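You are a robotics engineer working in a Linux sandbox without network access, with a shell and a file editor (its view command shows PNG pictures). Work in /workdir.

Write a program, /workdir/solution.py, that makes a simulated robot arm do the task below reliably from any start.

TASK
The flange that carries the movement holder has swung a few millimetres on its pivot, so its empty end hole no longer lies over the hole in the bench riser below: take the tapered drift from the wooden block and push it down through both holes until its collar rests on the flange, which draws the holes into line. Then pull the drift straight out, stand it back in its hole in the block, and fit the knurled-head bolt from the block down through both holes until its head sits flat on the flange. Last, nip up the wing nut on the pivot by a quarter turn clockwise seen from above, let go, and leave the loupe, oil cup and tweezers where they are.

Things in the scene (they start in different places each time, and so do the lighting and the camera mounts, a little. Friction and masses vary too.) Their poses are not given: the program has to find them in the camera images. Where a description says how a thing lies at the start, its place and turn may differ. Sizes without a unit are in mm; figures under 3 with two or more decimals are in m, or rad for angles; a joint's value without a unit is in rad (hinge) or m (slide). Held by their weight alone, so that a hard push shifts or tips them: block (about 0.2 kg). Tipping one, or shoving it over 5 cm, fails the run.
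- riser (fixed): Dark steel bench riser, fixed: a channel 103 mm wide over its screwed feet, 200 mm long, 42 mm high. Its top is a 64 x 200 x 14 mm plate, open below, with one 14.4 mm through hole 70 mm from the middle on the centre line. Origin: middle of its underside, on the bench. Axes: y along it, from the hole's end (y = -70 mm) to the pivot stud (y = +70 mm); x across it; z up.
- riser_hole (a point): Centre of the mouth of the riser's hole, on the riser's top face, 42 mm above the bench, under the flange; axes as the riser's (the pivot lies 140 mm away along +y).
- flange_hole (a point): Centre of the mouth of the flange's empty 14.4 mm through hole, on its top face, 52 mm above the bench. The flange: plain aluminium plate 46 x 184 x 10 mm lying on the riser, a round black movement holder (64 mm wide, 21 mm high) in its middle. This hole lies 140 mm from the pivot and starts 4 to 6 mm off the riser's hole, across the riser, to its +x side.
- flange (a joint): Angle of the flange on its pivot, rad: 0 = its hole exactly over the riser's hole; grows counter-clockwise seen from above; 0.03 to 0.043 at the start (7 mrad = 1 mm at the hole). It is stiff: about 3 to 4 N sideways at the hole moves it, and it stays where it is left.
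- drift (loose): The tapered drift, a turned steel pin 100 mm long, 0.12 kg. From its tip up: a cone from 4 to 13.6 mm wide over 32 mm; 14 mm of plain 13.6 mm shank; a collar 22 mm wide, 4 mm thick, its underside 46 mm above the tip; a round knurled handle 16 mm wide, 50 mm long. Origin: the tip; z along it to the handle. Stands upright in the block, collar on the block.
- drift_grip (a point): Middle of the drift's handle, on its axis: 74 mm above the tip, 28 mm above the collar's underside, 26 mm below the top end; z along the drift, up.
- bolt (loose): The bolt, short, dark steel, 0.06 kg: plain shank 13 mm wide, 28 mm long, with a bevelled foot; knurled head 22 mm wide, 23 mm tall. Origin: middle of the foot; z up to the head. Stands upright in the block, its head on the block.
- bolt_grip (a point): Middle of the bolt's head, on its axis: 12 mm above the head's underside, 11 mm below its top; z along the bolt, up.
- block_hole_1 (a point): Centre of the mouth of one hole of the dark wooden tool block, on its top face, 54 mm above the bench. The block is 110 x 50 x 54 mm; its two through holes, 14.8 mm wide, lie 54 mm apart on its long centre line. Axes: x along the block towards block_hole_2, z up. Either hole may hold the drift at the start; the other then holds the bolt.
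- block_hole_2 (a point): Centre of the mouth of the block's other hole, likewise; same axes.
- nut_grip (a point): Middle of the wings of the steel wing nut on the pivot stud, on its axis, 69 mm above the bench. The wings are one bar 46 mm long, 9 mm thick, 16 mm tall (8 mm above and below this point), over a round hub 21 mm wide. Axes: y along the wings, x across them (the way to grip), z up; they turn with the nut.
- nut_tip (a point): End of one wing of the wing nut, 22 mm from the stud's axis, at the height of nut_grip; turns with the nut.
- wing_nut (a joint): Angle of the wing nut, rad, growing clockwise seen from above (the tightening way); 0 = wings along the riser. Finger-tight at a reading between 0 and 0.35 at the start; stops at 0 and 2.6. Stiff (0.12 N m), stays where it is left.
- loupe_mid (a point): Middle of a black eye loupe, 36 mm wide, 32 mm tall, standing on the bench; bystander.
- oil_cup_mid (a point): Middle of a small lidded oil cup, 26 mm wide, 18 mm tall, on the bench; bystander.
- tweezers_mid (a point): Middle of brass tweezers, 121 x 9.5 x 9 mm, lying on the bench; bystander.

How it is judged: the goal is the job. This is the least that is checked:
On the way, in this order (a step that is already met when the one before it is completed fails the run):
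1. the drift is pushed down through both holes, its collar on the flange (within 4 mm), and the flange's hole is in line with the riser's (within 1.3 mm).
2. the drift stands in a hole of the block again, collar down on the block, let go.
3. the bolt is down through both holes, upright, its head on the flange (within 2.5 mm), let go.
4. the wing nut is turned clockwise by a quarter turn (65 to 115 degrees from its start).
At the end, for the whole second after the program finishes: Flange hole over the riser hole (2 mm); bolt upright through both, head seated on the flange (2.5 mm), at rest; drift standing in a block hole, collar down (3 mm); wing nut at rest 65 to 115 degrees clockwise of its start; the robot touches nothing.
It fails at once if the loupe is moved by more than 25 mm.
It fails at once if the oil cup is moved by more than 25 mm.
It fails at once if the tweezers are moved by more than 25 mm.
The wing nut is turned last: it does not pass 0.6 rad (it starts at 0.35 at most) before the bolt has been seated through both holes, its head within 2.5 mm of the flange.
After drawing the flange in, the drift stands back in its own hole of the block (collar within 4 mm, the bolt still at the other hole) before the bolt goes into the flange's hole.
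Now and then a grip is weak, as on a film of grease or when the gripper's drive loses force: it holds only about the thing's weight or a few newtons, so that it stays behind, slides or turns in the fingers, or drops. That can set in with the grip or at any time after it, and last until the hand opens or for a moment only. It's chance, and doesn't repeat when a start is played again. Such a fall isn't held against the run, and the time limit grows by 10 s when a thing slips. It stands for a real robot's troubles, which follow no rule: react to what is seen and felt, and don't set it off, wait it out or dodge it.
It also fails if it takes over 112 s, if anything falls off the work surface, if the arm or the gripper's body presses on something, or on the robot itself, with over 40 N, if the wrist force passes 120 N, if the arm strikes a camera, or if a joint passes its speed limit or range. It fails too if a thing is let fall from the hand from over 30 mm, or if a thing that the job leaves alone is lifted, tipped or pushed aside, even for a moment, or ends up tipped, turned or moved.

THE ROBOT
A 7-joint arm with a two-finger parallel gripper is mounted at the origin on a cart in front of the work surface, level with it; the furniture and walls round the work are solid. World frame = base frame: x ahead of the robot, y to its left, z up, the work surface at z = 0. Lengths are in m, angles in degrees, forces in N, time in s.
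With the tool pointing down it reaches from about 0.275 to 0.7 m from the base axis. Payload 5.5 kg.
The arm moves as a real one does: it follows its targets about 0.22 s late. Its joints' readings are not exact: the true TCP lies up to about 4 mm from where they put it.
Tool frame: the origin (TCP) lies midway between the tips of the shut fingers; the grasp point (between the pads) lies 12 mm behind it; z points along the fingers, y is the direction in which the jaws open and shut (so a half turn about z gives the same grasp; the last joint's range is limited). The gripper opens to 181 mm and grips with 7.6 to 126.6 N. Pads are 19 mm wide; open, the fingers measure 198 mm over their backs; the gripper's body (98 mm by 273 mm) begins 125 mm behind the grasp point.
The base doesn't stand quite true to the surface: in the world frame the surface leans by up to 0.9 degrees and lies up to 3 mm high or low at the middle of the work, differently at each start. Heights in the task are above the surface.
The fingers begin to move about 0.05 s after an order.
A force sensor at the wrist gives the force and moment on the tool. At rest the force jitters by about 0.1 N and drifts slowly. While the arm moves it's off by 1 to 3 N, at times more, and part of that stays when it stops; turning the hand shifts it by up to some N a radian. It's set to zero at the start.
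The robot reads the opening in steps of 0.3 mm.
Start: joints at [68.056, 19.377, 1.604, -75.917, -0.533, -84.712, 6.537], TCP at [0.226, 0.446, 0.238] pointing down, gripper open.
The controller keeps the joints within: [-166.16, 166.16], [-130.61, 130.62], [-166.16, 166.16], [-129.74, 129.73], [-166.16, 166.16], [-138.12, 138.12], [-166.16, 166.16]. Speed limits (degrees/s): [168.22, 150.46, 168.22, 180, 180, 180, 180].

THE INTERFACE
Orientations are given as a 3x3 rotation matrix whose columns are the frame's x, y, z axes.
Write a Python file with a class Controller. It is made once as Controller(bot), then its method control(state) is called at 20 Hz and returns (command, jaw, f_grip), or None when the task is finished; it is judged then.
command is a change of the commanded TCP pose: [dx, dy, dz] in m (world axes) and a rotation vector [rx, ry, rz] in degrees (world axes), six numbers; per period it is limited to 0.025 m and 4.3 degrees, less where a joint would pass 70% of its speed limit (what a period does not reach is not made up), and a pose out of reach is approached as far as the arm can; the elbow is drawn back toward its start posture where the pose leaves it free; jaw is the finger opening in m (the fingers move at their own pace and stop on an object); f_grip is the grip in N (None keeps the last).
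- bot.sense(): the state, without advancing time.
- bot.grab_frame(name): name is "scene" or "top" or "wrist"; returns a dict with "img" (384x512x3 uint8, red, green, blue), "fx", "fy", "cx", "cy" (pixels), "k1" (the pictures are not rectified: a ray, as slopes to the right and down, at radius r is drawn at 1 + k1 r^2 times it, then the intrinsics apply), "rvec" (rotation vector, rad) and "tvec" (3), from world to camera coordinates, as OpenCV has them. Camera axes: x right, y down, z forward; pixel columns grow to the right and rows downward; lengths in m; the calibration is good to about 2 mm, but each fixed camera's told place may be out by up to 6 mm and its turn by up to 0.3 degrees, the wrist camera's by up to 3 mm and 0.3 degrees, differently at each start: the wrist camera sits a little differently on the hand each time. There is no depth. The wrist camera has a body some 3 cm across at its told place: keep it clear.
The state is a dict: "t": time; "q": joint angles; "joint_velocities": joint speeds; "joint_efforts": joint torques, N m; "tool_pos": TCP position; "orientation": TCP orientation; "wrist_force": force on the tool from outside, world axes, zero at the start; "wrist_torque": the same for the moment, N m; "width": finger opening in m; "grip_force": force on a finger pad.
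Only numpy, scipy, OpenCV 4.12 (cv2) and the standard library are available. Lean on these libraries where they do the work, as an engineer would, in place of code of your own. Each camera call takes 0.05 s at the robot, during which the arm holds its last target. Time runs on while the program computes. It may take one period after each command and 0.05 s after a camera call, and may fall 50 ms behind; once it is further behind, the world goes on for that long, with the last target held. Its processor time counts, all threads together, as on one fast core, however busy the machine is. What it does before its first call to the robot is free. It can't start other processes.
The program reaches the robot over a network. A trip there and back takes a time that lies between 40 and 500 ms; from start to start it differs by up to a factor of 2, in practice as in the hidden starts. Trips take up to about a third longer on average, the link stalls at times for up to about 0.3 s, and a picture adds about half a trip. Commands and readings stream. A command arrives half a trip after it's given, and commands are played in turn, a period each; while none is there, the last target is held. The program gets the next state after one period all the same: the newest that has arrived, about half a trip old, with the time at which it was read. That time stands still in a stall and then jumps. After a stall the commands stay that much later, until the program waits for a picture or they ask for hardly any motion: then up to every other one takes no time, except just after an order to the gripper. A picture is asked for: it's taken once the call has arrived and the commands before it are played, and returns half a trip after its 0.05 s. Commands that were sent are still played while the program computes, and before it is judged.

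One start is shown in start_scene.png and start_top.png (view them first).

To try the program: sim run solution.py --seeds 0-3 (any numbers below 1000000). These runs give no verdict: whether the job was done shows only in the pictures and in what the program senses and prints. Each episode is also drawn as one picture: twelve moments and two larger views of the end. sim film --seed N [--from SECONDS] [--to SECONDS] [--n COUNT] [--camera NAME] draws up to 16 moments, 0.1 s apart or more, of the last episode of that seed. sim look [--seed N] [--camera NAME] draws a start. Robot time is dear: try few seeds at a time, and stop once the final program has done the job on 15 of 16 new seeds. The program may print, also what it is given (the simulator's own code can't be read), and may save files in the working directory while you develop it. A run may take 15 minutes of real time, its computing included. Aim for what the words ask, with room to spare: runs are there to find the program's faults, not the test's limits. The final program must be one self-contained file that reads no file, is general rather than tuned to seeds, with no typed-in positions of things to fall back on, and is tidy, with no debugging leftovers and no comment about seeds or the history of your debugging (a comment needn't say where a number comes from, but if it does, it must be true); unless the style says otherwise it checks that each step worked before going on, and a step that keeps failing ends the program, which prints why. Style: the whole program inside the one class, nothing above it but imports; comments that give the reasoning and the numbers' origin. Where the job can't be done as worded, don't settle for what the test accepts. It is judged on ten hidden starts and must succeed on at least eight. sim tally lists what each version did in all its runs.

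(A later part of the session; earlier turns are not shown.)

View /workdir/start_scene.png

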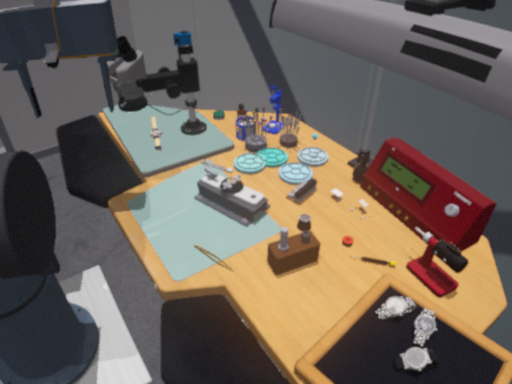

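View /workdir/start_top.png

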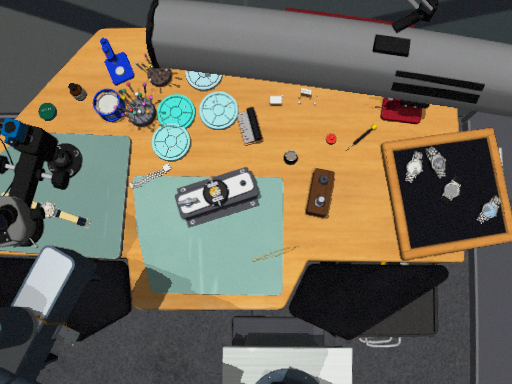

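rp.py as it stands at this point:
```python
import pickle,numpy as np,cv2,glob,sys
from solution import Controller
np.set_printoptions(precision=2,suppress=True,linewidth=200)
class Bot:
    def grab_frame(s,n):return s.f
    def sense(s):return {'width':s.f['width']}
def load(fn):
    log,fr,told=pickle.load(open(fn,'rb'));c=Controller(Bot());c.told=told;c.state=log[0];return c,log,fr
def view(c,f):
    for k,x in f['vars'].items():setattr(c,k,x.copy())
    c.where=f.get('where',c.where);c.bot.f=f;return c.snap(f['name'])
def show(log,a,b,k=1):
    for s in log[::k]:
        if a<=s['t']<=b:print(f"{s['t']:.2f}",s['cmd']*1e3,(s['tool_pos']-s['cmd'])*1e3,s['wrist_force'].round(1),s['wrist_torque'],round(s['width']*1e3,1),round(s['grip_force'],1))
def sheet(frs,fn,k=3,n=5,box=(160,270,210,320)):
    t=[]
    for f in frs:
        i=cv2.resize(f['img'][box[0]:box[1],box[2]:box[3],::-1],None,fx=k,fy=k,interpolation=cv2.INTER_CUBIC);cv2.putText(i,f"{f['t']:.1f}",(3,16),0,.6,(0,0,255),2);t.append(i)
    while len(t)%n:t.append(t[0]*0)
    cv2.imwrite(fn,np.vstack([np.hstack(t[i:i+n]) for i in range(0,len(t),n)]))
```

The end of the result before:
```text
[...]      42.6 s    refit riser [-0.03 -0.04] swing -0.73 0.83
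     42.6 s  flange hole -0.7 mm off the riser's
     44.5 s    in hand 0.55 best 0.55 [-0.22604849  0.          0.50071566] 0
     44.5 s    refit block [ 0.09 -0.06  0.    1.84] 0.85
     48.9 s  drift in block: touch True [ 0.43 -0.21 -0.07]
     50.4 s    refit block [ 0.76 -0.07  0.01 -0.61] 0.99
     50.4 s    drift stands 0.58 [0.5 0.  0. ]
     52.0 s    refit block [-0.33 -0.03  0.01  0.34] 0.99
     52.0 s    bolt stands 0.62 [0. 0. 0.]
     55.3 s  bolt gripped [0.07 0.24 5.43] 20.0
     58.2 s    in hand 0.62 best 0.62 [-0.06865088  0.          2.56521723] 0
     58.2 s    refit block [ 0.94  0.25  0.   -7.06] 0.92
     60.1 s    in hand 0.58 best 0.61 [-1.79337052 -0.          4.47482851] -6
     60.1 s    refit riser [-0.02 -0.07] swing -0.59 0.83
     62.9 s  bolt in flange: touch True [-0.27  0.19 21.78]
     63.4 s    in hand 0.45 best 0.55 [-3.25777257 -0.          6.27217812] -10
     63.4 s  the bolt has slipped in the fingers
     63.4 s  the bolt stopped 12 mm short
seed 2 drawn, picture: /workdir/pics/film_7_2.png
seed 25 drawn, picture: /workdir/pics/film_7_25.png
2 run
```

```bash
cd /workdir; python3 -c "
from rp import *
c,log,fr=load('d/r_219714860.pkl')
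show(log,13.1,16.2,4);print()
show(log,26,33.7,3);print()
show(log,39.2,42.6,3);print()
show(log,55.3,63.6,3)
sheet(fr[5:],'m.png',k=3,n=6,box=(170,275,215,310))
"
```

View /workdir/m.png

View /workdir/pics/film_7_25.png

```text
13.12 [ 501.68 -144.71   63.52] [ 0.07  0.24 -0.2 ] [-0.8  0.9  5.8] [0.2 0.2 0. ] 15.3 30.0
13.28 [ 501.68 -144.71   64.72] [-0.02  0.27 -1.6 ] [0.2 0.1 0.6] [-0.05 -0.06  0.  ] 15.9 5.3
13.53 [ 501.68 -144.71   65.92] [-0.3   0.27 -3.14] [-0.3  0.1  0.3] [-0.06  0.06  0.  ] 15.9 3.0
13.72 [ 501.68 -144.71   67.12] [-0.13  0.26 -4.41] [-0.3  0.  -0.5] [-0.03  0.05 -0.  ] 15.9 3.0
13.93 [ 501.68 -144.71   68.45] [ 0.08  0.26 -3.87] [-0.3 -0.2 -0.2] [-0.07 -0.03 -0.01] 15.9 3.0
14.08 [ 501.68 -144.71   71.75] [-0.87  0.38 -5.78] [-0.2 -0.1 -0.2] [-0.06 -0.04 -0.  ] 15.9 3.0
14.31 [ 501.68 -144.71   78.09] [ -2.13   0.63 -11.07] [ 0.1 -0.  -0.1] [-0.15 -0.06 -0.01] 15.9 3.0
14.52 [ 501.68 -144.71   85.09] [ -0.98   0.51 -14.76] [-0.3  0.1  0.1] [ 0.06 -0.    0.  ] 15.9 3.0
14.72 [ 501.68 -144.71   92.09] [ -0.18   0.37 -15.77] [-0.2  0.1 -0.4] [0.07 0.01 0.  ] 15.9 3.0
14.93 [ 501.68 -144.71   99.42] [  0.17   0.26 -16.13] [-0.   0.5 -0.2] [ 0.08  0.01 -0.  ] 15.9 3.0
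15.12 [ 501.68 -144.71  108.95] [  0.19   0.24 -18.74] [ 0.1  0.4 -0.4] [ 0.06  0.01 -0.01] 15.9 3.0
15.32 [ 501.68 -144.71  121.69] [  0.14   0.24 -24.3 ] [-0.3  0.2 -0.4] [ 0.05  0.   -0.  ] 15.9 3.0
15.52 [ 501.68 -144.71  134.53] [  0.11   0.25 -28.71] [ 0.2  0.1 -0.2] [ 0.05  0.01 -0.  ] 14.9 2.7
15.72 [ 501.68 -144.71  137.7 ] [  0.15   0.21 -19.68] [ 0.1 -0.3 -0.4] [-0.01  0.01 -0.01] 0.3 0.0
15.91 [ 501.68 -144.71  137.7 ] [ 0.66  0.16 -7.45] [ 0.2 -0.   0.3] [ 0.01 -0.01 -0.  ] 0.3 0.0

26.08 [545.36  21.12 138.16] [-0.38  1.74  0.38] [-0.2 -0.  -1.2] [0.   0.02 0.  ] 15.3 30.0
26.25 [545.36  21.12 137.2 ] [-0.49  0.66  1.44] [-0.1  0.2 -1.5] [-0.01  0.02 -0.  ] 15.3 30.0
26.39 [545.36  21.12 134.43] [-0.3   0.18  4.29] [-0.1  0.2 -1.3] [-0.01  0.02 -0.  ] 15.3 30.0
26.54 [545.36  21.12 129.25] [ 0.11 -0.12  9.32] [ 0.1  0.1 -1.3] [ 0.01 -0.01 -0.01] 15.3 30.0
26.71 [545.36  21.12 122.92] [-0.32 -0.89 14.78] [-0.1  0.  -1.2] [-0.    0.01 -0.  ] 15.3 30.0
26.86 [545.36  21.12 117.99] [ 2.42  0.14 18.28] [ 0.  -0.1 -1. ] [ 0.    0.01 -0.01] 15.3 30.0
27.01 [545.36  21.12 114.07] [ 2.39  0.38 16.61] [ 0.1 -0.1 -1.3] [-0.01  0.03 -0.  ] 15.3 30.0
27.16 [545.36  21.12 110.32] [ 0.75  0.23 13.6 ] [ 0.1 -0.1 -1.3] [-0.01  0.02 -0.  ] 15.3 30.0
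27.29 [545.36  21.12 106.57] [ 0.47  0.22 12.84] [-0.1 -0.  -1.1] [ 0.    0.01 -0.  ] 15.3 30.0
27.46 [545.36  21.12 102.82] [ 0.38  0.25 12.27] [-0.1  0.2 -1.4] [0.   0.01 0.  ] 15.3 30.0
27.61 [544.79  21.17  99.07] [ 0.89  0.19 12.25] [-0.2  0.4 -1.3] [-0.  0. -0.] 15.3 30.0
27.74 [544.11  21.24  95.32] [ 1.51  0.11 12.59] [-0.5 -0.1 -1.5] [ 0.    0.02 -0.  ] 15.3 30.0
27.91 [543.43  21.31  91.57] [ 2.06  0.06 12.1 ] [ 0.2  0.  -1. ] [-0.    0.01  0.01] 15.3 30.0
28.05 [542.75  21.38  87.82] [ 2.28  0.03 12.28] [-0.   0.2 -1. ] [-0.01  0.01 -0.  ] 15.3 30.0
28.20 [542.1   21.45  84.07] [ 2.31  0.02 12.34] [-0.4 -0.  -1.2] [-0.  0.  0.] 15.3 30.0
28.36 [542.1   21.45  80.32] [ 1.73  0.11 12.16] [ 0.6  0.1 -0.8] [-0.02 -0.26 -0.01] 15.3 30.0
28.51 [542.1   21.45  76.57] [ 1.47  0.15 12.28] [ 2.8 -0.5 -0.2] [-0.09 -0.89  0.  ] 15.3 30.0
28.65 [542.1   21.45  72.82] [ 0.96  0.17 12.56] [ 3.1 -0.2  0.5] [-0.15 -1.05 -0.01] 15.3 30.0
28.81 [542.1   21.45  69.07] [ 0.49  0.2  12.23] [ 3.1 -0.6 -0. ] [-0.18 -1.03 -0.  ] 15.3 30.0
28.96 [542.1   21.45  66.03] [ 0.3  0.2 11.4] [ 2.9 -0.8 -0.1] [-0.2  -1.01  0.01] 15.3 30.0
29.09 [542.1   21.45  64.37] [0.24 0.18 9.73] [ 3.2 -0.4 -0.5] [-0.24 -0.98 -0.  ] 15.3 30.0
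29.24 [542.1   21.45  63.45] [0.13 0.17 6.89] [ 3.1 -0.4 -0.6] [-0.3  -0.95 -0.01] 15.3 30.0
29.40 [542.1   21.45  62.7 ] [0.07 0.19 4.4 ] [ 3.1 -0.8 -0.6] [-0.31 -0.94  0.  ] 15.3 30.0
29.56 [542.1   21.45  61.95] [0.1  0.2  3.22] [ 3.  -0.9 -0.4] [-0.33 -0.89 -0.  ] 15.3 30.0
29.70 [542.1   21.45  61.2 ] [0.13 0.21 2.98] [ 2.7 -0.9 -0.6] [-0.34 -0.82 -0.01] 15.3 30.0
29.84 [542.1   21.45  60.45] [0.17 0.23 2.95] [ 2.6 -1.2 -0.6] [-0.34 -0.78 -0.  ] 15.3 30.0
29.98 [542.1   21.45  59.7 ] [0.16 0.22 2.94] [ 2.6 -0.9 -0.7] [-0.35 -0.76 -0.  ] 15.3 30.0
30.15 [542.1   21.45  58.95] [0.17 0.24 2.82] [ 2.6 -1.  -0.6] [-0.36 -0.76  0.  ] 15.3 30.0
30.30 [542.1   21.45  62.15] [ 0.37  0.21 -0.79] [ 0.5 -0.1 12.1] [-0.1  -0.17 -0.  ] 15.3 30.0
30.46 [542.1   21.45  63.05] [ 0.48  0.19 -1.83] [-3.   0.5 22.4] [ 0.11  0.8  -0.01] 15.3 30.0
30.61 [542.1   21.45  63.95] [ 0.75  0.15 -2.79] [-2.3  0.6 26.9] [0.18 0.59 0.02] 15.3 30.0
30.76 [542.1   21.45  64.85] [ 0.73  0.16 -3.69] [-1.6  0.6 26.1] [0.12 0.41 0.02] 15.3 30.0
30.90 [542.1   21.45  65.75] [ 0.63  0.15 -4.57] [ 2.2  0.9 24.3] [ 0.21 -0.7   0.02] 15.3 30.0
31.05 [542.1   21.45  66.65] [ 0.03  0.19 -5.46] [ 3.8  2.2 24.1] [ 0.63 -1.19 -0.03] 15.3 30.0
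31.19 [542.1   21.45  67.55] [-0.29  0.21 -6.33] [ 8.2  1.6 23.8] [ 0.38 -2.4  -0.04] 15.3 30.0
31.35 [542.1   21.45  68.45] [-0.68  0.22 -7.21] [11.6  1.6 25.9] [ 0.41 -3.48 -0.04] 15.3 30.0
31.51 [542.1   21.45  69.35] [-1.07  0.22 -7.84] [11.9  0.6 12.6] [ 0.09 -3.59 -0.01] 15.3 30.0
31.65 [542.1   21.45  70.65] [-1.43  0.19 -8.94] [12.8  0.1  5.3] [-0.06 -3.87 -0.01] 15.3 30.0
31.81 [542.1   21.45  73.38] [ -2.43   0.07 -11.23] [11.1  0.5 -3. ] [ 0.09 -3.48 -0.01] 15.3 30.0
31.96 [542.1   21.45  77.96] [ -2.74   0.03 -15.1 ] [10.4  0.2 -3.2] [ 0.06 -3.29 -0.01] 15.3 30.0
32.08 [542.1   21.45  83.21] [ -2.8    0.04 -19.4 ] [10.2  0.3 -3.2] [ 0.06 -3.28 -0.  ] 15.3 30.0
32.25 [542.1   21.45  88.46] [ -3.05   0.02 -22.17] [ 9.7  0.7 -2.1] [ 0.19 -2.97  0.01] 15.3 30.0
32.40 [542.1   21.45  93.71] [ -3.53  -0.04 -23.51] [ 7.4  1.3 -2.2] [ 0.4  -2.34  0.01] 15.3 30.0
32.52 [542.1   21.45  99.69] [ -3.92  -0.1  -25.47] [ 5.5  1.9 -2. ] [ 0.56 -1.83  0.  ] 15.3 30.0
32.69 [542.1   21.45 107.12] [ -4.56  -0.28 -26.9 ] [ 3.2  0.5 -1.9] [ 0.15 -1.08 -0.01] 15.3 30.0
32.86 [542.1   21.45 116.36] [ -2.83  -0.15 -26.62] [-0.1 -0.1 -1.3] [ 0.   -0.02 -0.01] 15.3 30.0
33.01 [542.1   21.45 127.72] [ -1.25   0.   -29.76] [ 0.  -0.3 -1.4] [ 0.   -0.   -0.01] 15.3 30.0
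33.16 [542.1   21.45 134.82] [ -0.75   1.02 -29.11] [-0.   0.3 -2. ] [0.   0.01 0.  ] 15.3 30.0
33.28 [542.1   21.45 137.25] [ -0.47   1.8  -24.22] [-0.2  0.1 -2. ] [-0.    0.01  0.  ] 15.3 30.0
33.45 [542.1   21.45 137.25] [  0.1    0.96 -12.47] [-0.1 -0.  -1.5] [-0.02  0.   -0.  ] 15.3 30.0
33.60 [542.1   21.45 137.25] [ 0.58  0.59 -4.31] [ 0.1  0.2 -0.9] [-0.01  0.01 -0.  ] 15.3 30.0

39.29 [542.61  21.36  62.38] [ 0.32  0.15 -1.06] [-9.1  0.8 15.9] [0.23 2.69 0.01] 15.3 30.0
39.43 [542.61  21.36  63.28] [ 0.47  0.12 -2.11] [-11.8   2.   27.7] [0.55 3.44 0.01] 15.3 30.0
39.58 [542.61  21.36  64.18] [ 0.56  0.08 -3.2 ] [-14.1   3.3  41.4] [0.92 3.99 0.01] 15.3 30.0
39.70 [542.61  21.36  65.08] [ 0.56  0.08 -4.12] [-13.7   3.4  41.8] [0.91 3.92 0.02] 15.3 30.0
39.88 [542.61  21.36  65.98] [ 0.51  0.08 -5.01] [-11.    3.5  40.4] [0.97 3.14 0.02] 15.3 30.0
40.03 [542.61  21.36  66.88] [ 0.26  0.07 -5.88] [-4.2  4.7 37.5] [1.3  1.25 0.01] 15.3 30.0
40.17 [542.61  21.36  67.78] [ 0.01  0.05 -6.77] [-0.   5.8 36.8] [1.66 0.03 0.01] 15.3 30.0
40.33 [542.61  21.36  68.68] [-0.29  0.02 -7.64] [ 3.5  7.  35.4] [ 2.   -1.04 -0.  ] 15.3 30.0
40.48 [542.61  21.36  69.58] [-0.83  0.01 -8.32] [ 3.8  3.1 22.5] [ 0.81 -1.05 -0.01] 15.3 30.0
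40.62 [542.61  21.36  71.31] [-1.64 -0.09 -9.77] [ 4.1  1.3 10.2] [ 0.35 -1.15 -0.  ] 15.3 30.0
40.79 [542.61  21.36  74.61] [ -2.2   -0.14 -12.77] [5.4 1.9 0.8] [ 0.57 -1.65  0.01] 15.3 30.0
40.93 [542.61  21.36  79.64] [ -2.3   -0.16 -17.19] [ 5.1  2.4 -2.7] [ 0.68 -1.58  0.01] 15.3 30.0
41.09 [542.61  21.36  84.89] [ -2.35  -0.16 -21.42] [ 5.1  2.6 -2.4] [ 0.72 -1.61  0.01] 15.3 30.0
41.23 [542.61  21.36  90.14] [ -2.4   -0.19 -25.12] [ 5.2  2.6 -2.8] [ 0.77 -1.61  0.01] 15.3 30.0
41.39 [542.61  21.36  95.49] [ -2.74  -0.24 -27.  ] [ 4.   3.3 -2.6] [ 0.9  -1.23  0.  ] 15.3 30.0
41.54 [542.61  21.36 101.9 ] [ -2.97  -0.33 -27.7 ] [ 2.5  2.9 -2.3] [ 0.87 -0.77 -0.01] 15.3 30.0
41.67 [542.61  21.36 109.87] [ -1.99  -0.32 -28.13] [ 0.3  0.2 -1.6] [ 0.01  0.01 -0.  ] 15.3 30.0
41.84 [542.61  21.36 119.77] [ -0.7   -0.14 -30.07] [-0.4 -0.3 -1. ] [-0.06  0.   -0.01] 15.3 30.0
41.98 [542.61  21.36 130.86] [ -0.42   0.89 -36.1 ] [-0.4  0.3 -1.7] [0.01 0.   0.  ] 15.3 30.0
42.14 [542.61  21.36 135.89] [ -0.27   1.2  -33.98] [-0.   0.7 -1.8] [-0.01  0.01 -0.  ] 15.3 30.0
42.29 [542.61  21.36 137.23] [ -0.21   1.34 -27.21] [ 0.1  0.2 -1.6] [-0.01  0.01  0.01] 15.3 30.0
42.43 [542.61  21.36 137.23] [  0.03   0.74 -17.77] [-0.3  0.2 -1. ] [-0.01  0.01 -0.  ] 15.3 30.0
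42.59 [542.27  20.04 137.23] [ 0.95  1.9  -7.3 ] [-0.1  0.4 -1.1] [-0. -0. -0.] 15.3 30.0
```

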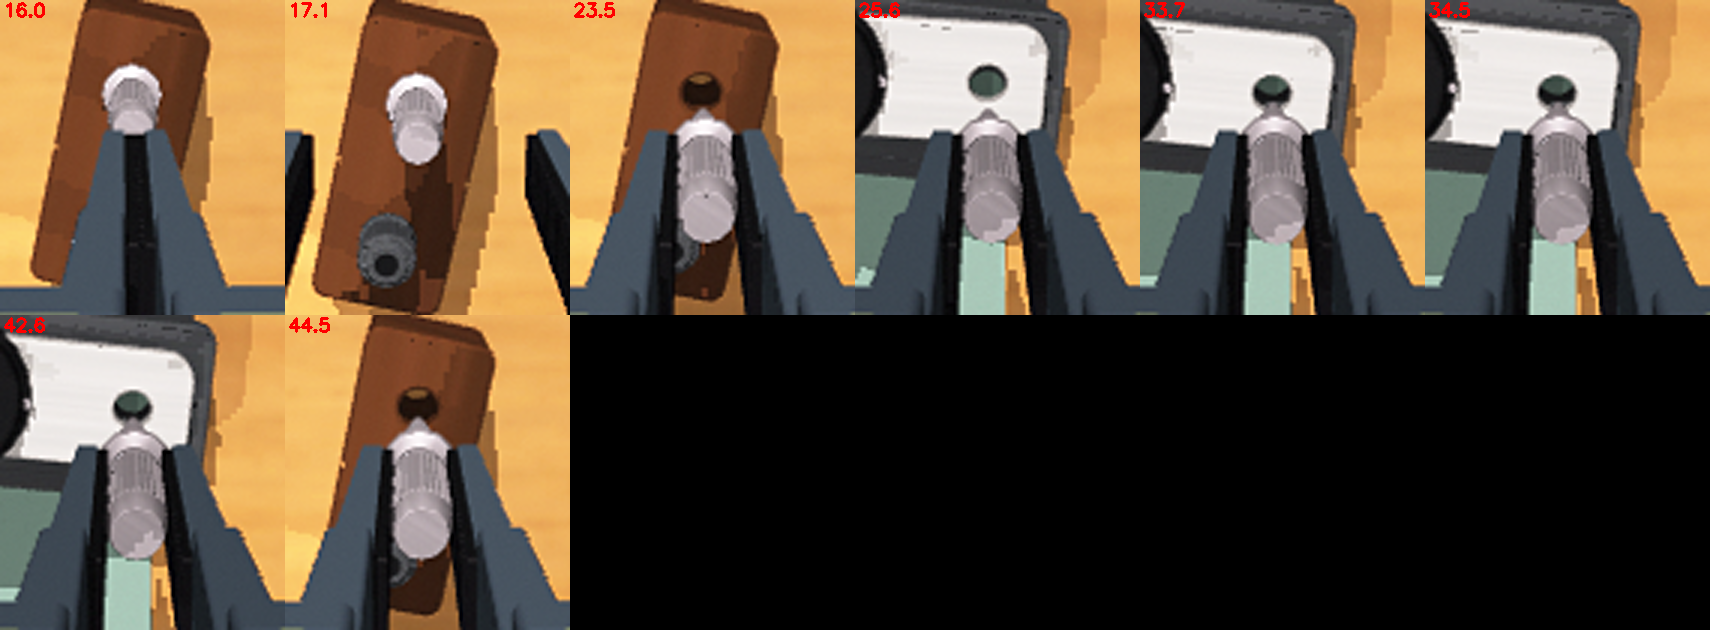

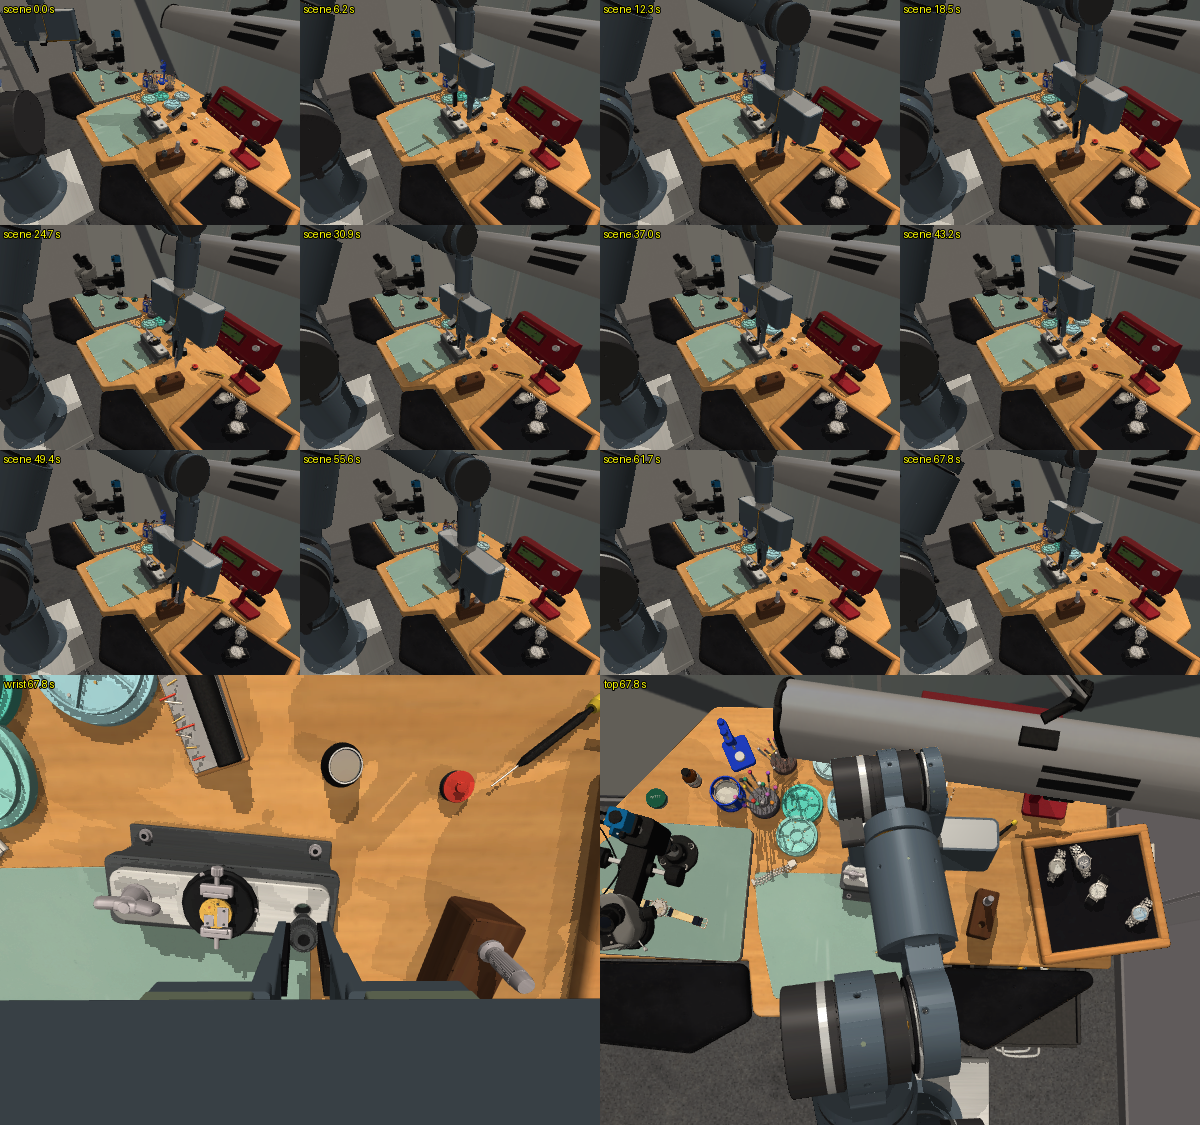

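```bash
cd /workdir; cat > kin.py <<'E'
from rp import *
from scipy.spatial.transform import Rotation as R
from scipy.optimize import least_squares
def fk(q,L):
    q=np.radians(np.atleast_2d(q));n=len(q);p=np.zeros((n,3));M=np.tile(np.eye(3),(n,1,1));ax=[];o=[]
    for j,(a,s) in enumerate(zip('zyzyzyz',(1,1,1,-1,1,-1,1))):
        p=p+M@L[j];e=np.eye(3)['xyz'.index(a)]*s;ax.append(M@e);o.append(p);M=M@R.from_rotvec(np.outer(q[:,j],e)).as_matrix()
    return p+M@L[7],M,np.array(ax),np.array(o)
def mk(x):
    L=np.zeros((8,3));L[1,2]=x[0];L[3]=[x[4],0,x[1]];L[4,0]=x[5];L[5,2]=x[2];L[6,0]=x[6];L[7,2]=x[3];L[2,1]=x[7];L[6,1]=x[8];return L
if __name__=='__main__':
    S=[s for fn in glob.glob('d/r_*') for s in load(fn)[1][::7]]+[s for fn in glob.glob('d/p1*') for s in pickle.load(open(fn,'rb'))[0][::5]]
    q=np.array([s['q'] for s in S]);P=np.array([s['tool_pos'] for s in S])
    r=least_squares(lambda x:(fk(q,mk(x))[0]-P).ravel(),[.35,.4,.4,.4,0,0,0,0,0]);print(r.x*1e3,abs(r.fun).max()*1e3);print(fk(q[0],mk(r.x))[1],S[0]['orientation'])
    np.save('L.npy',mk(r.x))
    c,log,fr=load('d/r_219714860.pkl')
    for s in log[::2]:
        if 12.5<s['t']<15.3 or 29.5<s['t']<33.3:print(f"{s['t']:.2f} {s['cmd'][2]*1e3:.1f}",(s['tool_pos']-s['cmd'])*1e3,s['q'][1::2],s['joint_efforts'][1::2],s['wrist_force'].round(1))
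E
python3 kin.py; sim film --seed 25 --from 55 --to 64 --n 12 --camera wrist
```

```text
[ 308.19  432.75  347.79  443.41    0.42    1.17   -3.79   84.04 -137.06] 15.11093070031541
[[[-0.45 -0.89 -0.  ]
  [-0.89  0.45 -0.  ]
  [ 0.    0.   -1.  ]]] [[ 0.45  0.89 -0.  ]
 [ 0.89 -0.45 -0.  ]
 [-0.   -0.   -1.  ]]
12.51 63.2 [0.26 0.22 1.79] [ 30.35 -89.27 -60.34] [-34.13   2.08   4.57] [-0.2  0.2  0.5]
12.62 63.2 [0.25 0.22 1.19] [ 30.37 -89.34 -60.25] [-34.29   2.15   4.52] [-0.1  0.   0. ]
12.72 63.2 [0.2  0.24 0.75] [ 30.38 -89.39 -60.2 ] [-35.23   2.33   4.55] [-0.1  0.2  0.2]
12.82 63.2 [0.17 0.24 0.5 ] [ 30.38 -89.42 -60.17] [-36.78   2.14   4.55] [0.1 0.1 0.3]
12.92 63.2 [0.13 0.25 0.34] [ 30.38 -89.44 -60.16] [-39.37   2.08   4.53] [-0.3  0.   0.1]
13.02 63.2 [0.07 0.27 0.18] [ 30.38 -89.46 -60.15] [-43.03   2.08   4.53] [-0.   0.   0.2]
13.12 63.5 [ 0.07  0.24 -0.2 ] [ 30.38 -89.47 -60.15] [-47.5    0.89   4.62] [-0.8  0.9  5.8]
13.20 64.1 [ 0.1   0.22 -0.84] [ 30.38 -89.48 -60.15] [-50.     0.24   4.7 ] [-1.6  1.6 10.4]
13.28 64.7 [-0.02  0.27 -1.6 ] [ 30.38 -89.5  -60.15] [-52.76   1.43   4.78] [0.2 0.1 0.6]
13.41 65.3 [-0.34  0.28 -2.47] [ 30.38 -89.54 -60.15] [-61.53   2.17   4.92] [ 0.  -0.3  0.6]
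13.53 65.9 [-0.3   0.27 -3.14] [ 30.38 -89.54 -60.15] [-75.07   2.8    4.04] [-0.3  0.1  0.3]
13.62 66.5 [-0.22  0.27 -3.79] [ 30.38 -89.54 -60.15] [-90.36   4.69   2.17] [-0.3 -0.1  0.4]
13.72 67.1 [-0.13  0.26 -4.41] [ 30.38 -89.54 -60.15] [-105.81    7.56   -0.64] [-0.3  0.  -0.5]
13.82 67.7 [ 0.32  0.24 -4.33] [ 30.3  -89.54 -60.15] [-103.09   11.38   -4.31] [-0.3  0.4 -0. ]
13.93 68.5 [ 0.08  0.26 -3.87] [ 30.17 -89.54 -60.26] [-97.41  16.18  -4.42] [-0.3 -0.2 -0.2]
14.02 69.8 [-0.49  0.32 -4.25] [ 30.06 -89.54 -60.4 ] [-95.93  21.38  -4.43] [-0.2 -0.3 -0.3]
14.08 71.8 [-0.87  0.38 -5.78] [ 30.01 -89.54 -60.49] [-96.55  25.64  -4.47] [-0.2 -0.1 -0.2]
14.22 74.6 [-1.59  0.55 -7.99] [ 29.93 -89.54 -60.64] [-98.4   35.56  -4.49] [ 0.2  0.  -0.2]
14.31 78.1 [ -2.13   0.63 -11.07] [ 29.89 -89.54 -60.74] [-99.67  44.42  -4.59] [ 0.1 -0.  -0.1]
14.42 81.6 [ -2.08   0.61 -13.38] [ 29.81 -89.45 -60.92] [-101.41   45.32   -4.43] [-0.5 -0.  -0.2]
14.52 85.1 [ -0.98   0.51 -14.76] [ 29.69 -89.24 -61.14] [-101.9    43.83   -4.56] [-0.3  0.1  0.1]
14.62 88.6 [ -0.45   0.45 -15.44] [ 29.51 -89.01 -61.5 ] [-101.85   44.61   -4.54] [-0.   0.4 -0.5]
14.72 92.1 [ -0.18   0.37 -15.77] [ 29.3  -88.77 -61.92] [-100.22   44.55   -4.52] [-0.2  0.1 -0.4]
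14.82 95.6 [  0.06   0.31 -15.8 ] [ 29.07 -88.51 -62.38] [-98.65  44.42  -4.51] [-0.1  0.4 -0.6]
14.93 99.4 [  0.17   0.26 -16.13] [ 28.84 -88.24 -62.87] [-98.1   44.52  -4.51] [-0.   0.5 -0.2]
15.03 103.8 [  0.19   0.26 -17.09] [ 28.62 -87.97 -63.36] [-98.05  44.64  -4.52] [ 0.4  0.5 -0.7]
15.12 109.0 [  0.19   0.24 -18.74] [ 28.4  -87.69 -63.85] [-97.98  44.76  -4.49] [ 0.1  0.4 -0.4]
15.22 114.9 [  0.19   0.25 -21.15] [ 28.18 -87.41 -64.36] [-98.3   45.06  -4.54] [-0.3  0.1 -0.4]
29.60 61.7 [0.12 0.2  3.14] [ 31.67 -86.46 -61.83] [-37.06   1.21   3.32] [ 2.7 -1.  -0.5]
29.70 61.2 [0.13 0.21 2.98] [ 31.72 -86.5  -61.74] [-36.44   1.15   3.41] [ 2.7 -0.9 -0.6]
29.79 60.7 [0.16 0.23 2.96] [ 31.76 -86.53 -61.66] [-36.21   1.18   3.46] [ 2.6 -1.2 -0.4]
29.90 60.2 [0.16 0.23 2.88] [ 31.8  -86.56 -61.58] [-36.24   1.15   3.48] [ 2.7 -1.1 -0.4]
29.98 59.7 [0.16 0.22 2.94] [ 31.84 -86.59 -61.52] [-36.36   1.16   3.5 ] [ 2.6 -0.9 -0.7]
30.10 59.2 [0.17 0.23 2.83] [ 31.89 -86.62 -61.44] [-36.42   1.14   3.47] [ 2.2 -1.1 -0.7]
30.21 58.7 [0.23 0.23 2.82] [ 31.93 -86.65 -61.37] [-36.04   0.68   3.42] [ 2.6 -0.8  3.6]
30.30 62.1 [ 0.37  0.21 -0.79] [ 31.95 -86.65 -61.33] [-31.2   -1.69   4.33] [ 0.5 -0.1 12.1]
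30.39 62.7 [ 0.44  0.21 -1.46] [ 31.96 -86.65 -61.31] [-27.92  -3.59   5.24] [-1.7  0.2 17.4]
30.51 63.3 [ 0.62  0.17 -2.18] [ 31.98 -86.64 -61.27] [-24.34  -5.96   5.93] [-3.2  0.5 25.9]
30.61 63.9 [ 0.75  0.15 -2.79] [ 31.98 -86.64 -61.25] [-37.09   0.06   3.23] [-2.3  0.6 26.9]
30.71 64.5 [ 0.74  0.15 -3.39] [ 31.98 -86.64 -61.25] [-47.77   6.43  -0.62] [-2.1  0.5 26.4]
30.79 65.1 [ 0.73  0.16 -3.98] [ 31.98 -86.64 -61.25] [-53.86  10.59  -3.24] [-1.4  0.4 25.6]
30.90 65.7 [ 0.63  0.15 -4.57] [ 31.98 -86.64 -61.26] [-60.34  15.15  -5.45] [ 2.2  0.9 24.3]
31.01 66.3 [ 0.3   0.16 -5.15] [ 31.98 -86.64 -61.31] [-66.3   19.23  -6.41] [ 3.7  1.9 24.1]
31.11 66.9 [-0.12  0.2  -5.74] [ 31.98 -86.64 -61.36] [-71.61  22.86  -7.46] [ 6.   1.8 23.6]
31.19 67.5 [-0.29  0.21 -6.33] [ 31.98 -86.64 -61.38] [-75.97  25.8   -8.43] [ 8.2  1.6 23.8]
31.30 68.1 [-0.55  0.23 -6.91] [ 31.98 -86.63 -61.42] [-81.68  29.66  -9.67] [10.5  1.6 25. ]
31.39 68.7 [-0.73  0.24 -7.45] [ 31.98 -86.62 -61.46] [-86.48  29.64 -10.17] [11.4  1.2 20.7]
31.51 69.3 [-1.07  0.22 -7.84] [ 31.98 -86.58 -61.56] [-92.6   31.79 -10.28] [11.9  0.6 12.6]
31.61 70.1 [-1.33  0.2  -8.43] [ 31.99 -86.55 -61.63] [-97.83  33.01 -10.51] [12.6 -0.   7.6]
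31.68 71.4 [-1.49  0.19 -9.64] [ 31.99 -86.53 -61.68] [-101.36   33.81  -10.7 ] [12.9 -0.1  4.3]
31.81 73.4 [ -2.43   0.07 -11.23] [ 31.95 -86.51 -61.82] [-99.61  37.51  -9.8 ] [11.1  0.5 -3. ]
31.88 76.2 [ -2.73   0.04 -13.75] [ 31.93 -86.49 -61.89] [-100.18   37.98   -9.72] [10.9  0.3 -3.2]
32.01 79.7 [ -2.76   0.04 -16.53] [ 31.89 -86.43 -62.01] [-101.56   37.96   -9.75] [10.6  0.1 -3.3]
32.08 83.2 [ -2.8    0.04 -19.4 ] [ 31.85 -86.38 -62.1 ] [-102.44   38.3    -9.77] [10.2  0.3 -3.2]
32.20 86.7 [ -2.94   0.04 -21.36] [ 31.76 -86.26 -62.34] [-103.55   38.85   -9.65] [10.2  0.3 -3.4]
32.31 90.2 [ -3.22   0.   -22.57] [ 31.62 -86.08 -62.69] [-103.66   39.53   -9.04] [ 8.7  0.8 -2.4]
32.40 93.7 [ -3.53  -0.04 -23.51] [ 31.46 -85.89 -63.08] [-102.69   40.28   -8.41] [ 7.4  1.3 -2.2]
32.51 97.6 [ -3.87  -0.1  -23.88] [ 31.24 -85.63 -63.6 ] [-101.71   41.17   -7.68] [ 5.9  2.  -1.7]
32.57 102.0 [ -4.05  -0.15 -26.38] [ 31.12 -85.48 -63.89] [-101.51   41.63   -7.37] [ 5.4  1.6 -2.1]
32.69 107.1 [ -4.56  -0.28 -26.9 ] [ 30.85 -85.11 -64.6 ] [-110.42   46.2    -6.47] [ 3.2  0.5 -1.9]
32.80 113.1 [ -3.82  -0.25 -26.78] [ 30.5  -84.61 -65.35] [-104.96   45.28   -4.27] [ 0.2 -0.1 -0.9]
32.90 119.9 [ -2.19  -0.08 -27.77] [ 30.15 -84.16 -65.91] [-99.35  45.24  -4.65] [-0.2 -0.1 -1.3]
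33.01 127.7 [ -1.25   0.   -29.76] [ 29.8  -83.7  -66.57] [-99.82  45.98  -4.67] [ 0.  -0.3 -1.4]
33.10 133.2 [ -0.93   0.38 -30.58] [ 29.54 -83.29 -67.19] [-102.07   46.72   -4.63] [-0.1 -0.2 -1.3]
33.20 135.9 [ -0.62   1.41 -27.93] [ 29.25 -82.8  -67.95] [-103.72   47.28   -4.75] [-0.3  0.2 -1.7]
33.28 137.3 [ -0.47   1.8  -24.22] [ 28.99 -82.34 -68.68] [-104.2    47.72   -4.78] [-0.2  0.1 -2. ]
picture: /workdir/pics/part_1_25.png
```

View /workdir/pics/part_1_25.png

```bash
cd /workdir; python3 -c "
from rp import *
c,log,fr=load('d/r_219715214.pkl')
show(log,49.5,52.9,3);print();show(log,56.5,60,3);print();show(log,65,71,4)
sheet(fr[-2:],'m.png',k=6,n=2,box=(170,240,220,300))
"
```

View /workdir/m.png

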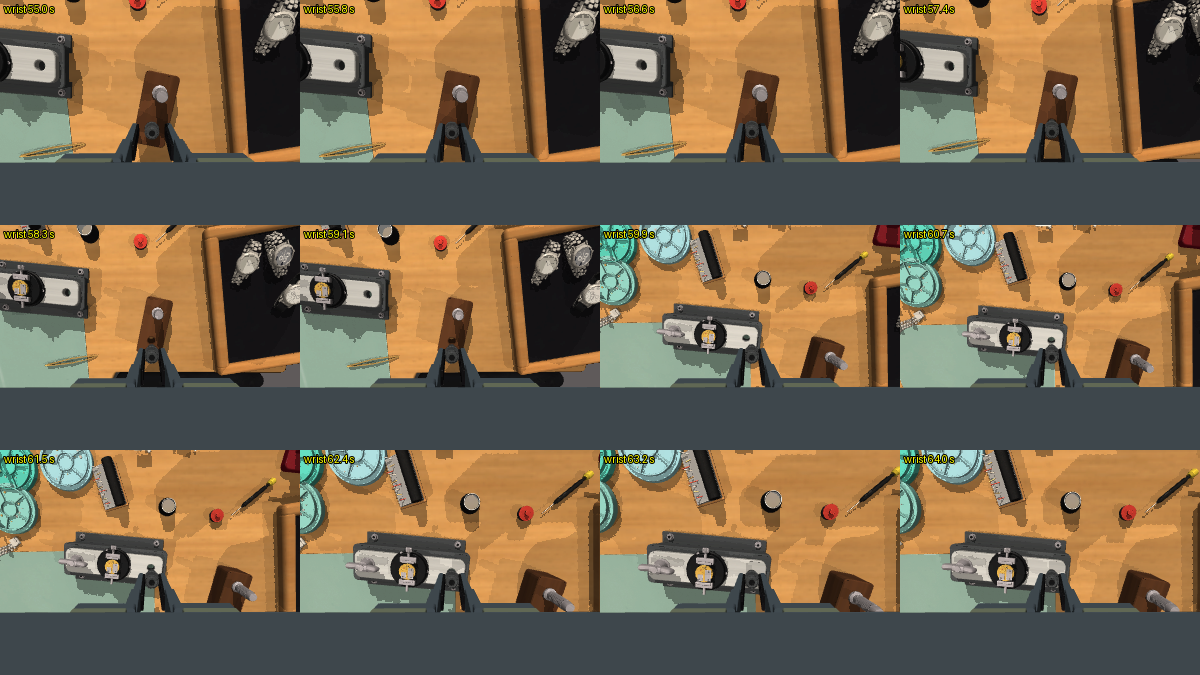

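```text
49.58 [ 447.09 -167.24   52.02] [0.17 0.23 0.55] [-0.1 -0.2 -0.1] [ 0.01 -0.   -0.  ] 37.8 0.0
49.76 [ 447.09 -167.24   52.02] [0.18 0.22 0.49] [-0.  -0.1  0.1] [ 0. -0.  0.] 27.7 0.0
49.90 [ 447.09 -167.24   52.32] [0.14 0.2  0.18] [0.3 0.2 1.6] [ 0.09 -0.16  0.  ] 20.0 30.0
50.05 [ 447.09 -167.24   53.22] [ 0.08  0.18 -0.74] [0.7 0.2 2.8] [ 0.15 -0.24  0.  ] 20.0 30.0
50.20 [ 447.09 -167.24   54.12] [ 0.04  0.2  -1.66] [ 1.3 -0.9  4.7] [-0.16 -0.43 -0.  ] 20.0 30.0
50.33 [ 447.09 -167.24   55.02] [ 0.    0.21 -2.54] [ 1.2 -0.7  4. ] [-0.18 -0.39 -0.01] 20.0 30.0
50.50 [ 447.09 -167.24   55.92] [-0.02  0.22 -3.43] [ 0.8 -0.4  2.9] [-0.06 -0.27 -0.  ] 20.0 30.0
50.64 [ 447.09 -167.24   56.82] [-0.5   0.35 -4.32] [ 0.9 -0.5  2.2] [-0.05 -0.23 -0.  ] 20.0 30.0
50.81 [ 447.09 -167.24   57.72] [-2.53  0.9  -5.2 ] [ 1.6 -0.2  0.9] [-0.04 -0.48 -0.  ] 20.0 30.0
50.92 [ 447.09 -167.24   58.62] [-3.15  1.05 -5.64] [ 0.  -0.2 -1. ] [ 0.01 -0.   -0.01] 20.0 30.0
51.10 [ 447.09 -167.24   60.35] [-1.15  0.54 -4.46] [-0.8 -0.  -0.8] [ 0.05  0.22 -0.  ] 20.0 30.0
51.24 [ 447.09 -167.24   63.65] [-0.52  0.39 -6.16] [-1.3 -0.1 -1.4] [ 0.01  0.28 -0.01] 20.0 30.0
51.40 [ 447.09 -167.24   68.79] [ -0.16   0.35 -10.07] [-1.1 -0.4 -1.3] [-0.01  0.3  -0.  ] 20.0 30.0
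51.55 [ 447.09 -167.24   75.24] [ -0.08   0.42 -14.83] [-1.2 -0.4 -1.3] [-0.03  0.29 -0.  ] 20.0 30.0
51.68 [ 447.09 -167.24   83.26] [  0.01   0.54 -20.16] [-1.1 -0.4 -1.2] [-0.03  0.3  -0.  ] 20.0 30.0
51.84 [ 447.09 -167.24   93.21] [  0.19   0.76 -25.22] [-0.8 -0.1 -1.5] [-0.08  0.28  0.  ] 20.0 30.0
52.00 [ 447.09 -167.24  105.04] [  0.35   1.04 -30.55] [-0.9 -0.1 -1.1] [-0.12  0.21 -0.01] 20.0 30.0
52.14 [ 447.09 -167.24  117.04] [  0.49   1.38 -35.33] [ 0.3 -0.3 -0.9] [0.01 0.01 0.01] 20.0 30.0
52.29 [ 447.09 -167.24  129.04] [  0.14   0.6  -37.76] [-0.3  0.2 -1.3] [ 0.    0.   -0.01] 20.0 30.0
52.44 [ 447.09 -167.24  135.31] [  0.     0.03 -32.68] [-0.4 -0.1 -1.4] [ 0.01 -0.   -0.  ] 20.0 30.0
52.61 [ 447.09 -167.24  136.98] [ -0.21  -0.37 -21.06] [-0.7 -0.5 -0.5] [-0.03  0.02  0.  ] 20.0 30.0
52.74 [ 447.09 -167.24  136.98] [  0.52   0.56 -11.04] [-0.6 -0.1 -0.8] [ 0.03 -0.    0.01] 20.0 30.0
52.89 [ 447.11 -166.28  136.98] [ 0.7  -0.48 -3.49] [-0.3 -0.1 -0.1] [ 0.01  0.   -0.  ] 20.0 30.0

56.54 [454.09 126.67 110.9 ] [-0.92 -0.31 25.32] [-0.1 -0.2 -0.7] [ 0.01 -0.   -0.01] 20.0 30.0
56.68 [454.09 126.67 102.94] [ 1.77  0.85 31.55] [-0.3 -0.2 -0.7] [0.   0.01 0.  ] 20.0 30.0
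56.84 [454.09 126.67  96.72] [ 3.06  1.43 32.2 ] [ 0.6  0.  -0.6] [ 0.  0. -0.] 20.0 30.0
57.00 [454.09 126.67  91.88] [ 0.99  0.57 27.2 ] [-0.2 -0.4 -0.6] [0.   0.02 0.  ] 20.0 30.0
57.14 [454.09 126.67  88.01] [ 0.5   0.37 22.65] [-0.2 -0.2 -1. ] [ 0.    0.01 -0.  ] 20.0 30.0
57.28 [454.09 126.67  84.26] [ 0.24  0.27 19.13] [-0.2 -0.6 -0.7] [-0.01  0.    0.01] 20.0 30.0
57.45 [454.09 126.67  80.51] [ 0.2   0.25 16.18] [-0.3  0.3 -0.7] [-0.  0.  0.] 20.0 30.0
57.58 [454.09 126.67  76.76] [ 0.22  0.26 15.95] [-0.1 -0.1 -0.4] [-0.    0.   -0.01] 20.0 30.0
57.71 [454.09 126.67  73.01] [ 0.25  0.27 16.07] [-0.1  0.1 -0.7] [ 0.    0.01 -0.01] 20.0 30.0
57.86 [454.09 126.67  69.26] [ 0.25  0.26 15.98] [-0.5 -0.1 -0.3] [ 0.    0.   -0.01] 20.0 30.0
58.02 [454.09 126.67  65.51] [ 0.22  0.25 15.49] [-0.4 -0.2 -0.7] [ 0. -0. -0.] 20.0 30.0
58.18 [454.09 126.67  61.76] [ 0.09  0.23 15.24] [-0.8 -0.1 -0.5] [-0.   0.2  0. ] 20.0 30.0
58.35 [454.09 126.67  58.54] [ 0.07  0.23 14.26] [-1.2 -0.  -0.1] [ 0.01  0.24 -0.01] 20.0 30.0
58.46 [454.09 126.67  56.74] [ 0.08  0.24 13.36] [-1.  -0.2 -0.3] [ 0.04  0.3  -0.01] 20.0 30.0
58.63 [454.09 126.67  55.75] [0.08 0.26 9.97] [-1.5  0.2  0. ] [ 0.09  0.39 -0.  ] 20.0 30.0
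58.79 [454.09 126.67  55.  ] [0.05 0.25 6.84] [-1.8  0.6 -0. ] [ 0.13  0.43 -0.01] 20.0 30.0
58.94 [454.09 126.67  54.25] [0.02 0.23 4.72] [-1.8  0.5 -0.4] [ 0.16  0.46 -0.  ] 20.0 30.0
59.08 [454.09 126.67  53.5 ] [0.04 0.25 3.84] [-2.1  0.6 -0.2] [0.2  0.58 0.  ] 20.0 30.0
59.23 [454.09 126.67  52.75] [0.05 0.26 3.59] [-2.7  0.6 -0. ] [0.22 0.7  0.  ] 20.0 30.0
59.38 [454.09 126.67  52.  ] [0.07 0.27 3.47] [-3.   0.5  0.3] [ 0.26  0.82 -0.  ] 20.0 30.0
59.54 [454.09 126.67  51.25] [0.07 0.27 3.37] [-3.4  0.8  1.2] [0.3 0.9 0. ] 20.0 30.0
59.68 [454.09 126.67  54.84] [ 0.56  0.08 -0.52] [-3.6  0.5 18.9] [0.24 0.94 0.05] 20.0 30.0
59.84 [454.09 126.67  54.84] [ 1.12 -0.1  -0.71] [-4.1 -0.  33. ] [0.1  1.01 0.06] 20.0 30.1
59.98 [454.09 126.67  55.45] [ 1.23 -0.14 -1.51] [-7.   0.9 47.7] [0.32 1.79 0.07] 20.0 30.1

65.13 [499.98 258.72  69.48] [ 2.31  1.55 17.32] [-0.6 -0.4 -0.3] [ 0.    0.01 -0.  ] 28.0 0.0
65.33 [499.98 258.72  66.96] [ 0.64  0.53 11.01] [-0.2  0.1 -0.2] [-0.01  0.    0.  ] 28.0 0.0
65.53 [499.98 258.72  65.78] [0.38 0.36 6.65] [-0.1  0.  -0.1] [0.01 0.   0.  ] 28.0 0.0
65.72 [499.98 258.72  64.79] [0.22 0.26 3.93] [ 0.2  0.1 -0.1] [0.01 0.01 0.  ] 28.0 0.0
65.93 [499.98 258.72  64.79] [0.23 0.26 2.1 ] [ 0.   0.  -0.2] [ 0.    0.01 -0.  ] 28.0 0.0
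66.12 [499.98 258.72  64.79] [0.08 0.17 0.97] [-0.1  0.3 -0.3] [0.   0.01 0.  ] 28.0 0.0
66.33 [499.98 258.72  64.79] [-0.53 -0.22  0.1 ] [0.1 0.1 0.1] [ 0.01 -0.   -0.  ] 28.0 0.0
66.53 [499.97 258.72  64.79] [-0.55 -0.85 -0.29] [5.7 1.7 4.4] [ 0.56 -1.63  0.  ] 15.6 29.8
66.73 [499.96 258.69  64.79] [-0.58 -0.83 -0.38] [8.4 2.6 9.8] [ 0.77 -2.41 -0.  ] 15.6 30.3
66.93 [499.92 258.63  64.79] [-0.54 -0.76 -0.38] [ 8.4  1.9 10.1] [ 0.56 -2.43  0.01] 15.6 30.4
67.10 [499.87 258.54  64.79] [-0.48 -0.64 -0.43] [ 7.   1.6 13.3] [ 0.4  -1.92  0.12] 15.6 30.7
67.34 [499.8  258.44  64.79] [-0.43 -0.44 -0.51] [ 1.4 -0.5 18.1] [-0.12 -0.4   0.14] 15.6 31.3
67.53 [499.73 258.33  64.79] [-0.42 -0.21 -0.58] [-2.9 -1.  22.2] [-0.24  0.67  0.15] 15.6 31.7
67.72 [499.66 258.22  64.79] [-0.49  0.06 -0.61] [-2.9 -0.2 21.6] [-0.01  0.84  0.15] 15.6 31.7
67.92 [499.59 258.11  64.79] [-0.54  0.36 -0.62] [-2.7  1.7 22.3] [0.4  0.93 0.16] 15.6 31.7
68.12 [499.52 258.01  64.79] [-0.57  0.66 -0.65] [-3.5  2.5 22.5] [0.84 0.98 0.17] 15.6 31.7
68.33 [499.47 257.93  64.79] [-0.56  0.96 -0.67] [-3.5  3.8 21.4] [1.29 0.95 0.17] 15.6 31.6
68.53 [499.44 257.88  64.79] [-0.51  1.2  -0.68] [-3.4  5.6 20.9] [1.69 0.88 0.16] 15.6 31.6
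68.74 [499.43 257.86  64.79] [-0.46  1.39 -0.69] [-3.3  6.9 20.4] [2.03 0.82 0.15] 15.6 31.5
68.93 [499.43 257.86  64.79] [-0.41  1.48 -0.7 ] [-3.4  8.1 20.8] [2.27 0.77 0.16] 15.6 31.5
69.12 [499.43 257.86  64.79] [-0.37  1.52 -0.69] [-2.5  9.1 20. ] [2.57 0.58 0.15] 15.6 31.5
69.33 [499.43 257.86  64.79] [-0.28  1.65 -1.05] [-8.6  2.6 47.2] [0.72 2.2  0.13] 15.6 34.3
69.51 [499.43 257.86  64.79] [-0.17  1.74 -0.88] [-14.3  -4.1  33.3] [-1.2   3.86  0.1 ] 15.6 32.9
69.72 [499.43 257.86  64.79] [-0.28  1.71 -0.8 ] [-6.4 -0.6 28.7] [-0.17  1.59  0.12] 15.6 32.4
69.91 [499.43 257.86  64.79] [-0.34  1.69 -0.77] [-2.9  0.3 25.6] [0.14 0.62 0.11] 15.6 32.0
70.12 [499.43 257.86  64.79] [-0.34  1.69 -0.77] [-2.6  0.8 26.8] [0.28 0.56 0.12] 15.6 32.1
70.33 [499.43 257.86  64.79] [-0.33  1.68 -0.76] [-2.4  0.9 27.1] [0.27 0.55 0.12] 15.6 32.2
70.51 [499.43 257.86  64.79] [-0.32  1.68 -0.76] [-2.6  0.7 27.2] [0.26 0.54 0.12] 15.6 32.2
70.72 [499.46 257.92  66.99] [-1.33  1.38 -4.04] [-0.4  0.1  0. ] [ 0.04  0.02 -0.  ] 25.4 0.0
70.91 [499.67 258.24  80.05] [ -1.44   0.37 -16.94] [-0.3 -0.2 -0.2] [-0.    0.01 -0.  ] 28.0 0.0
```

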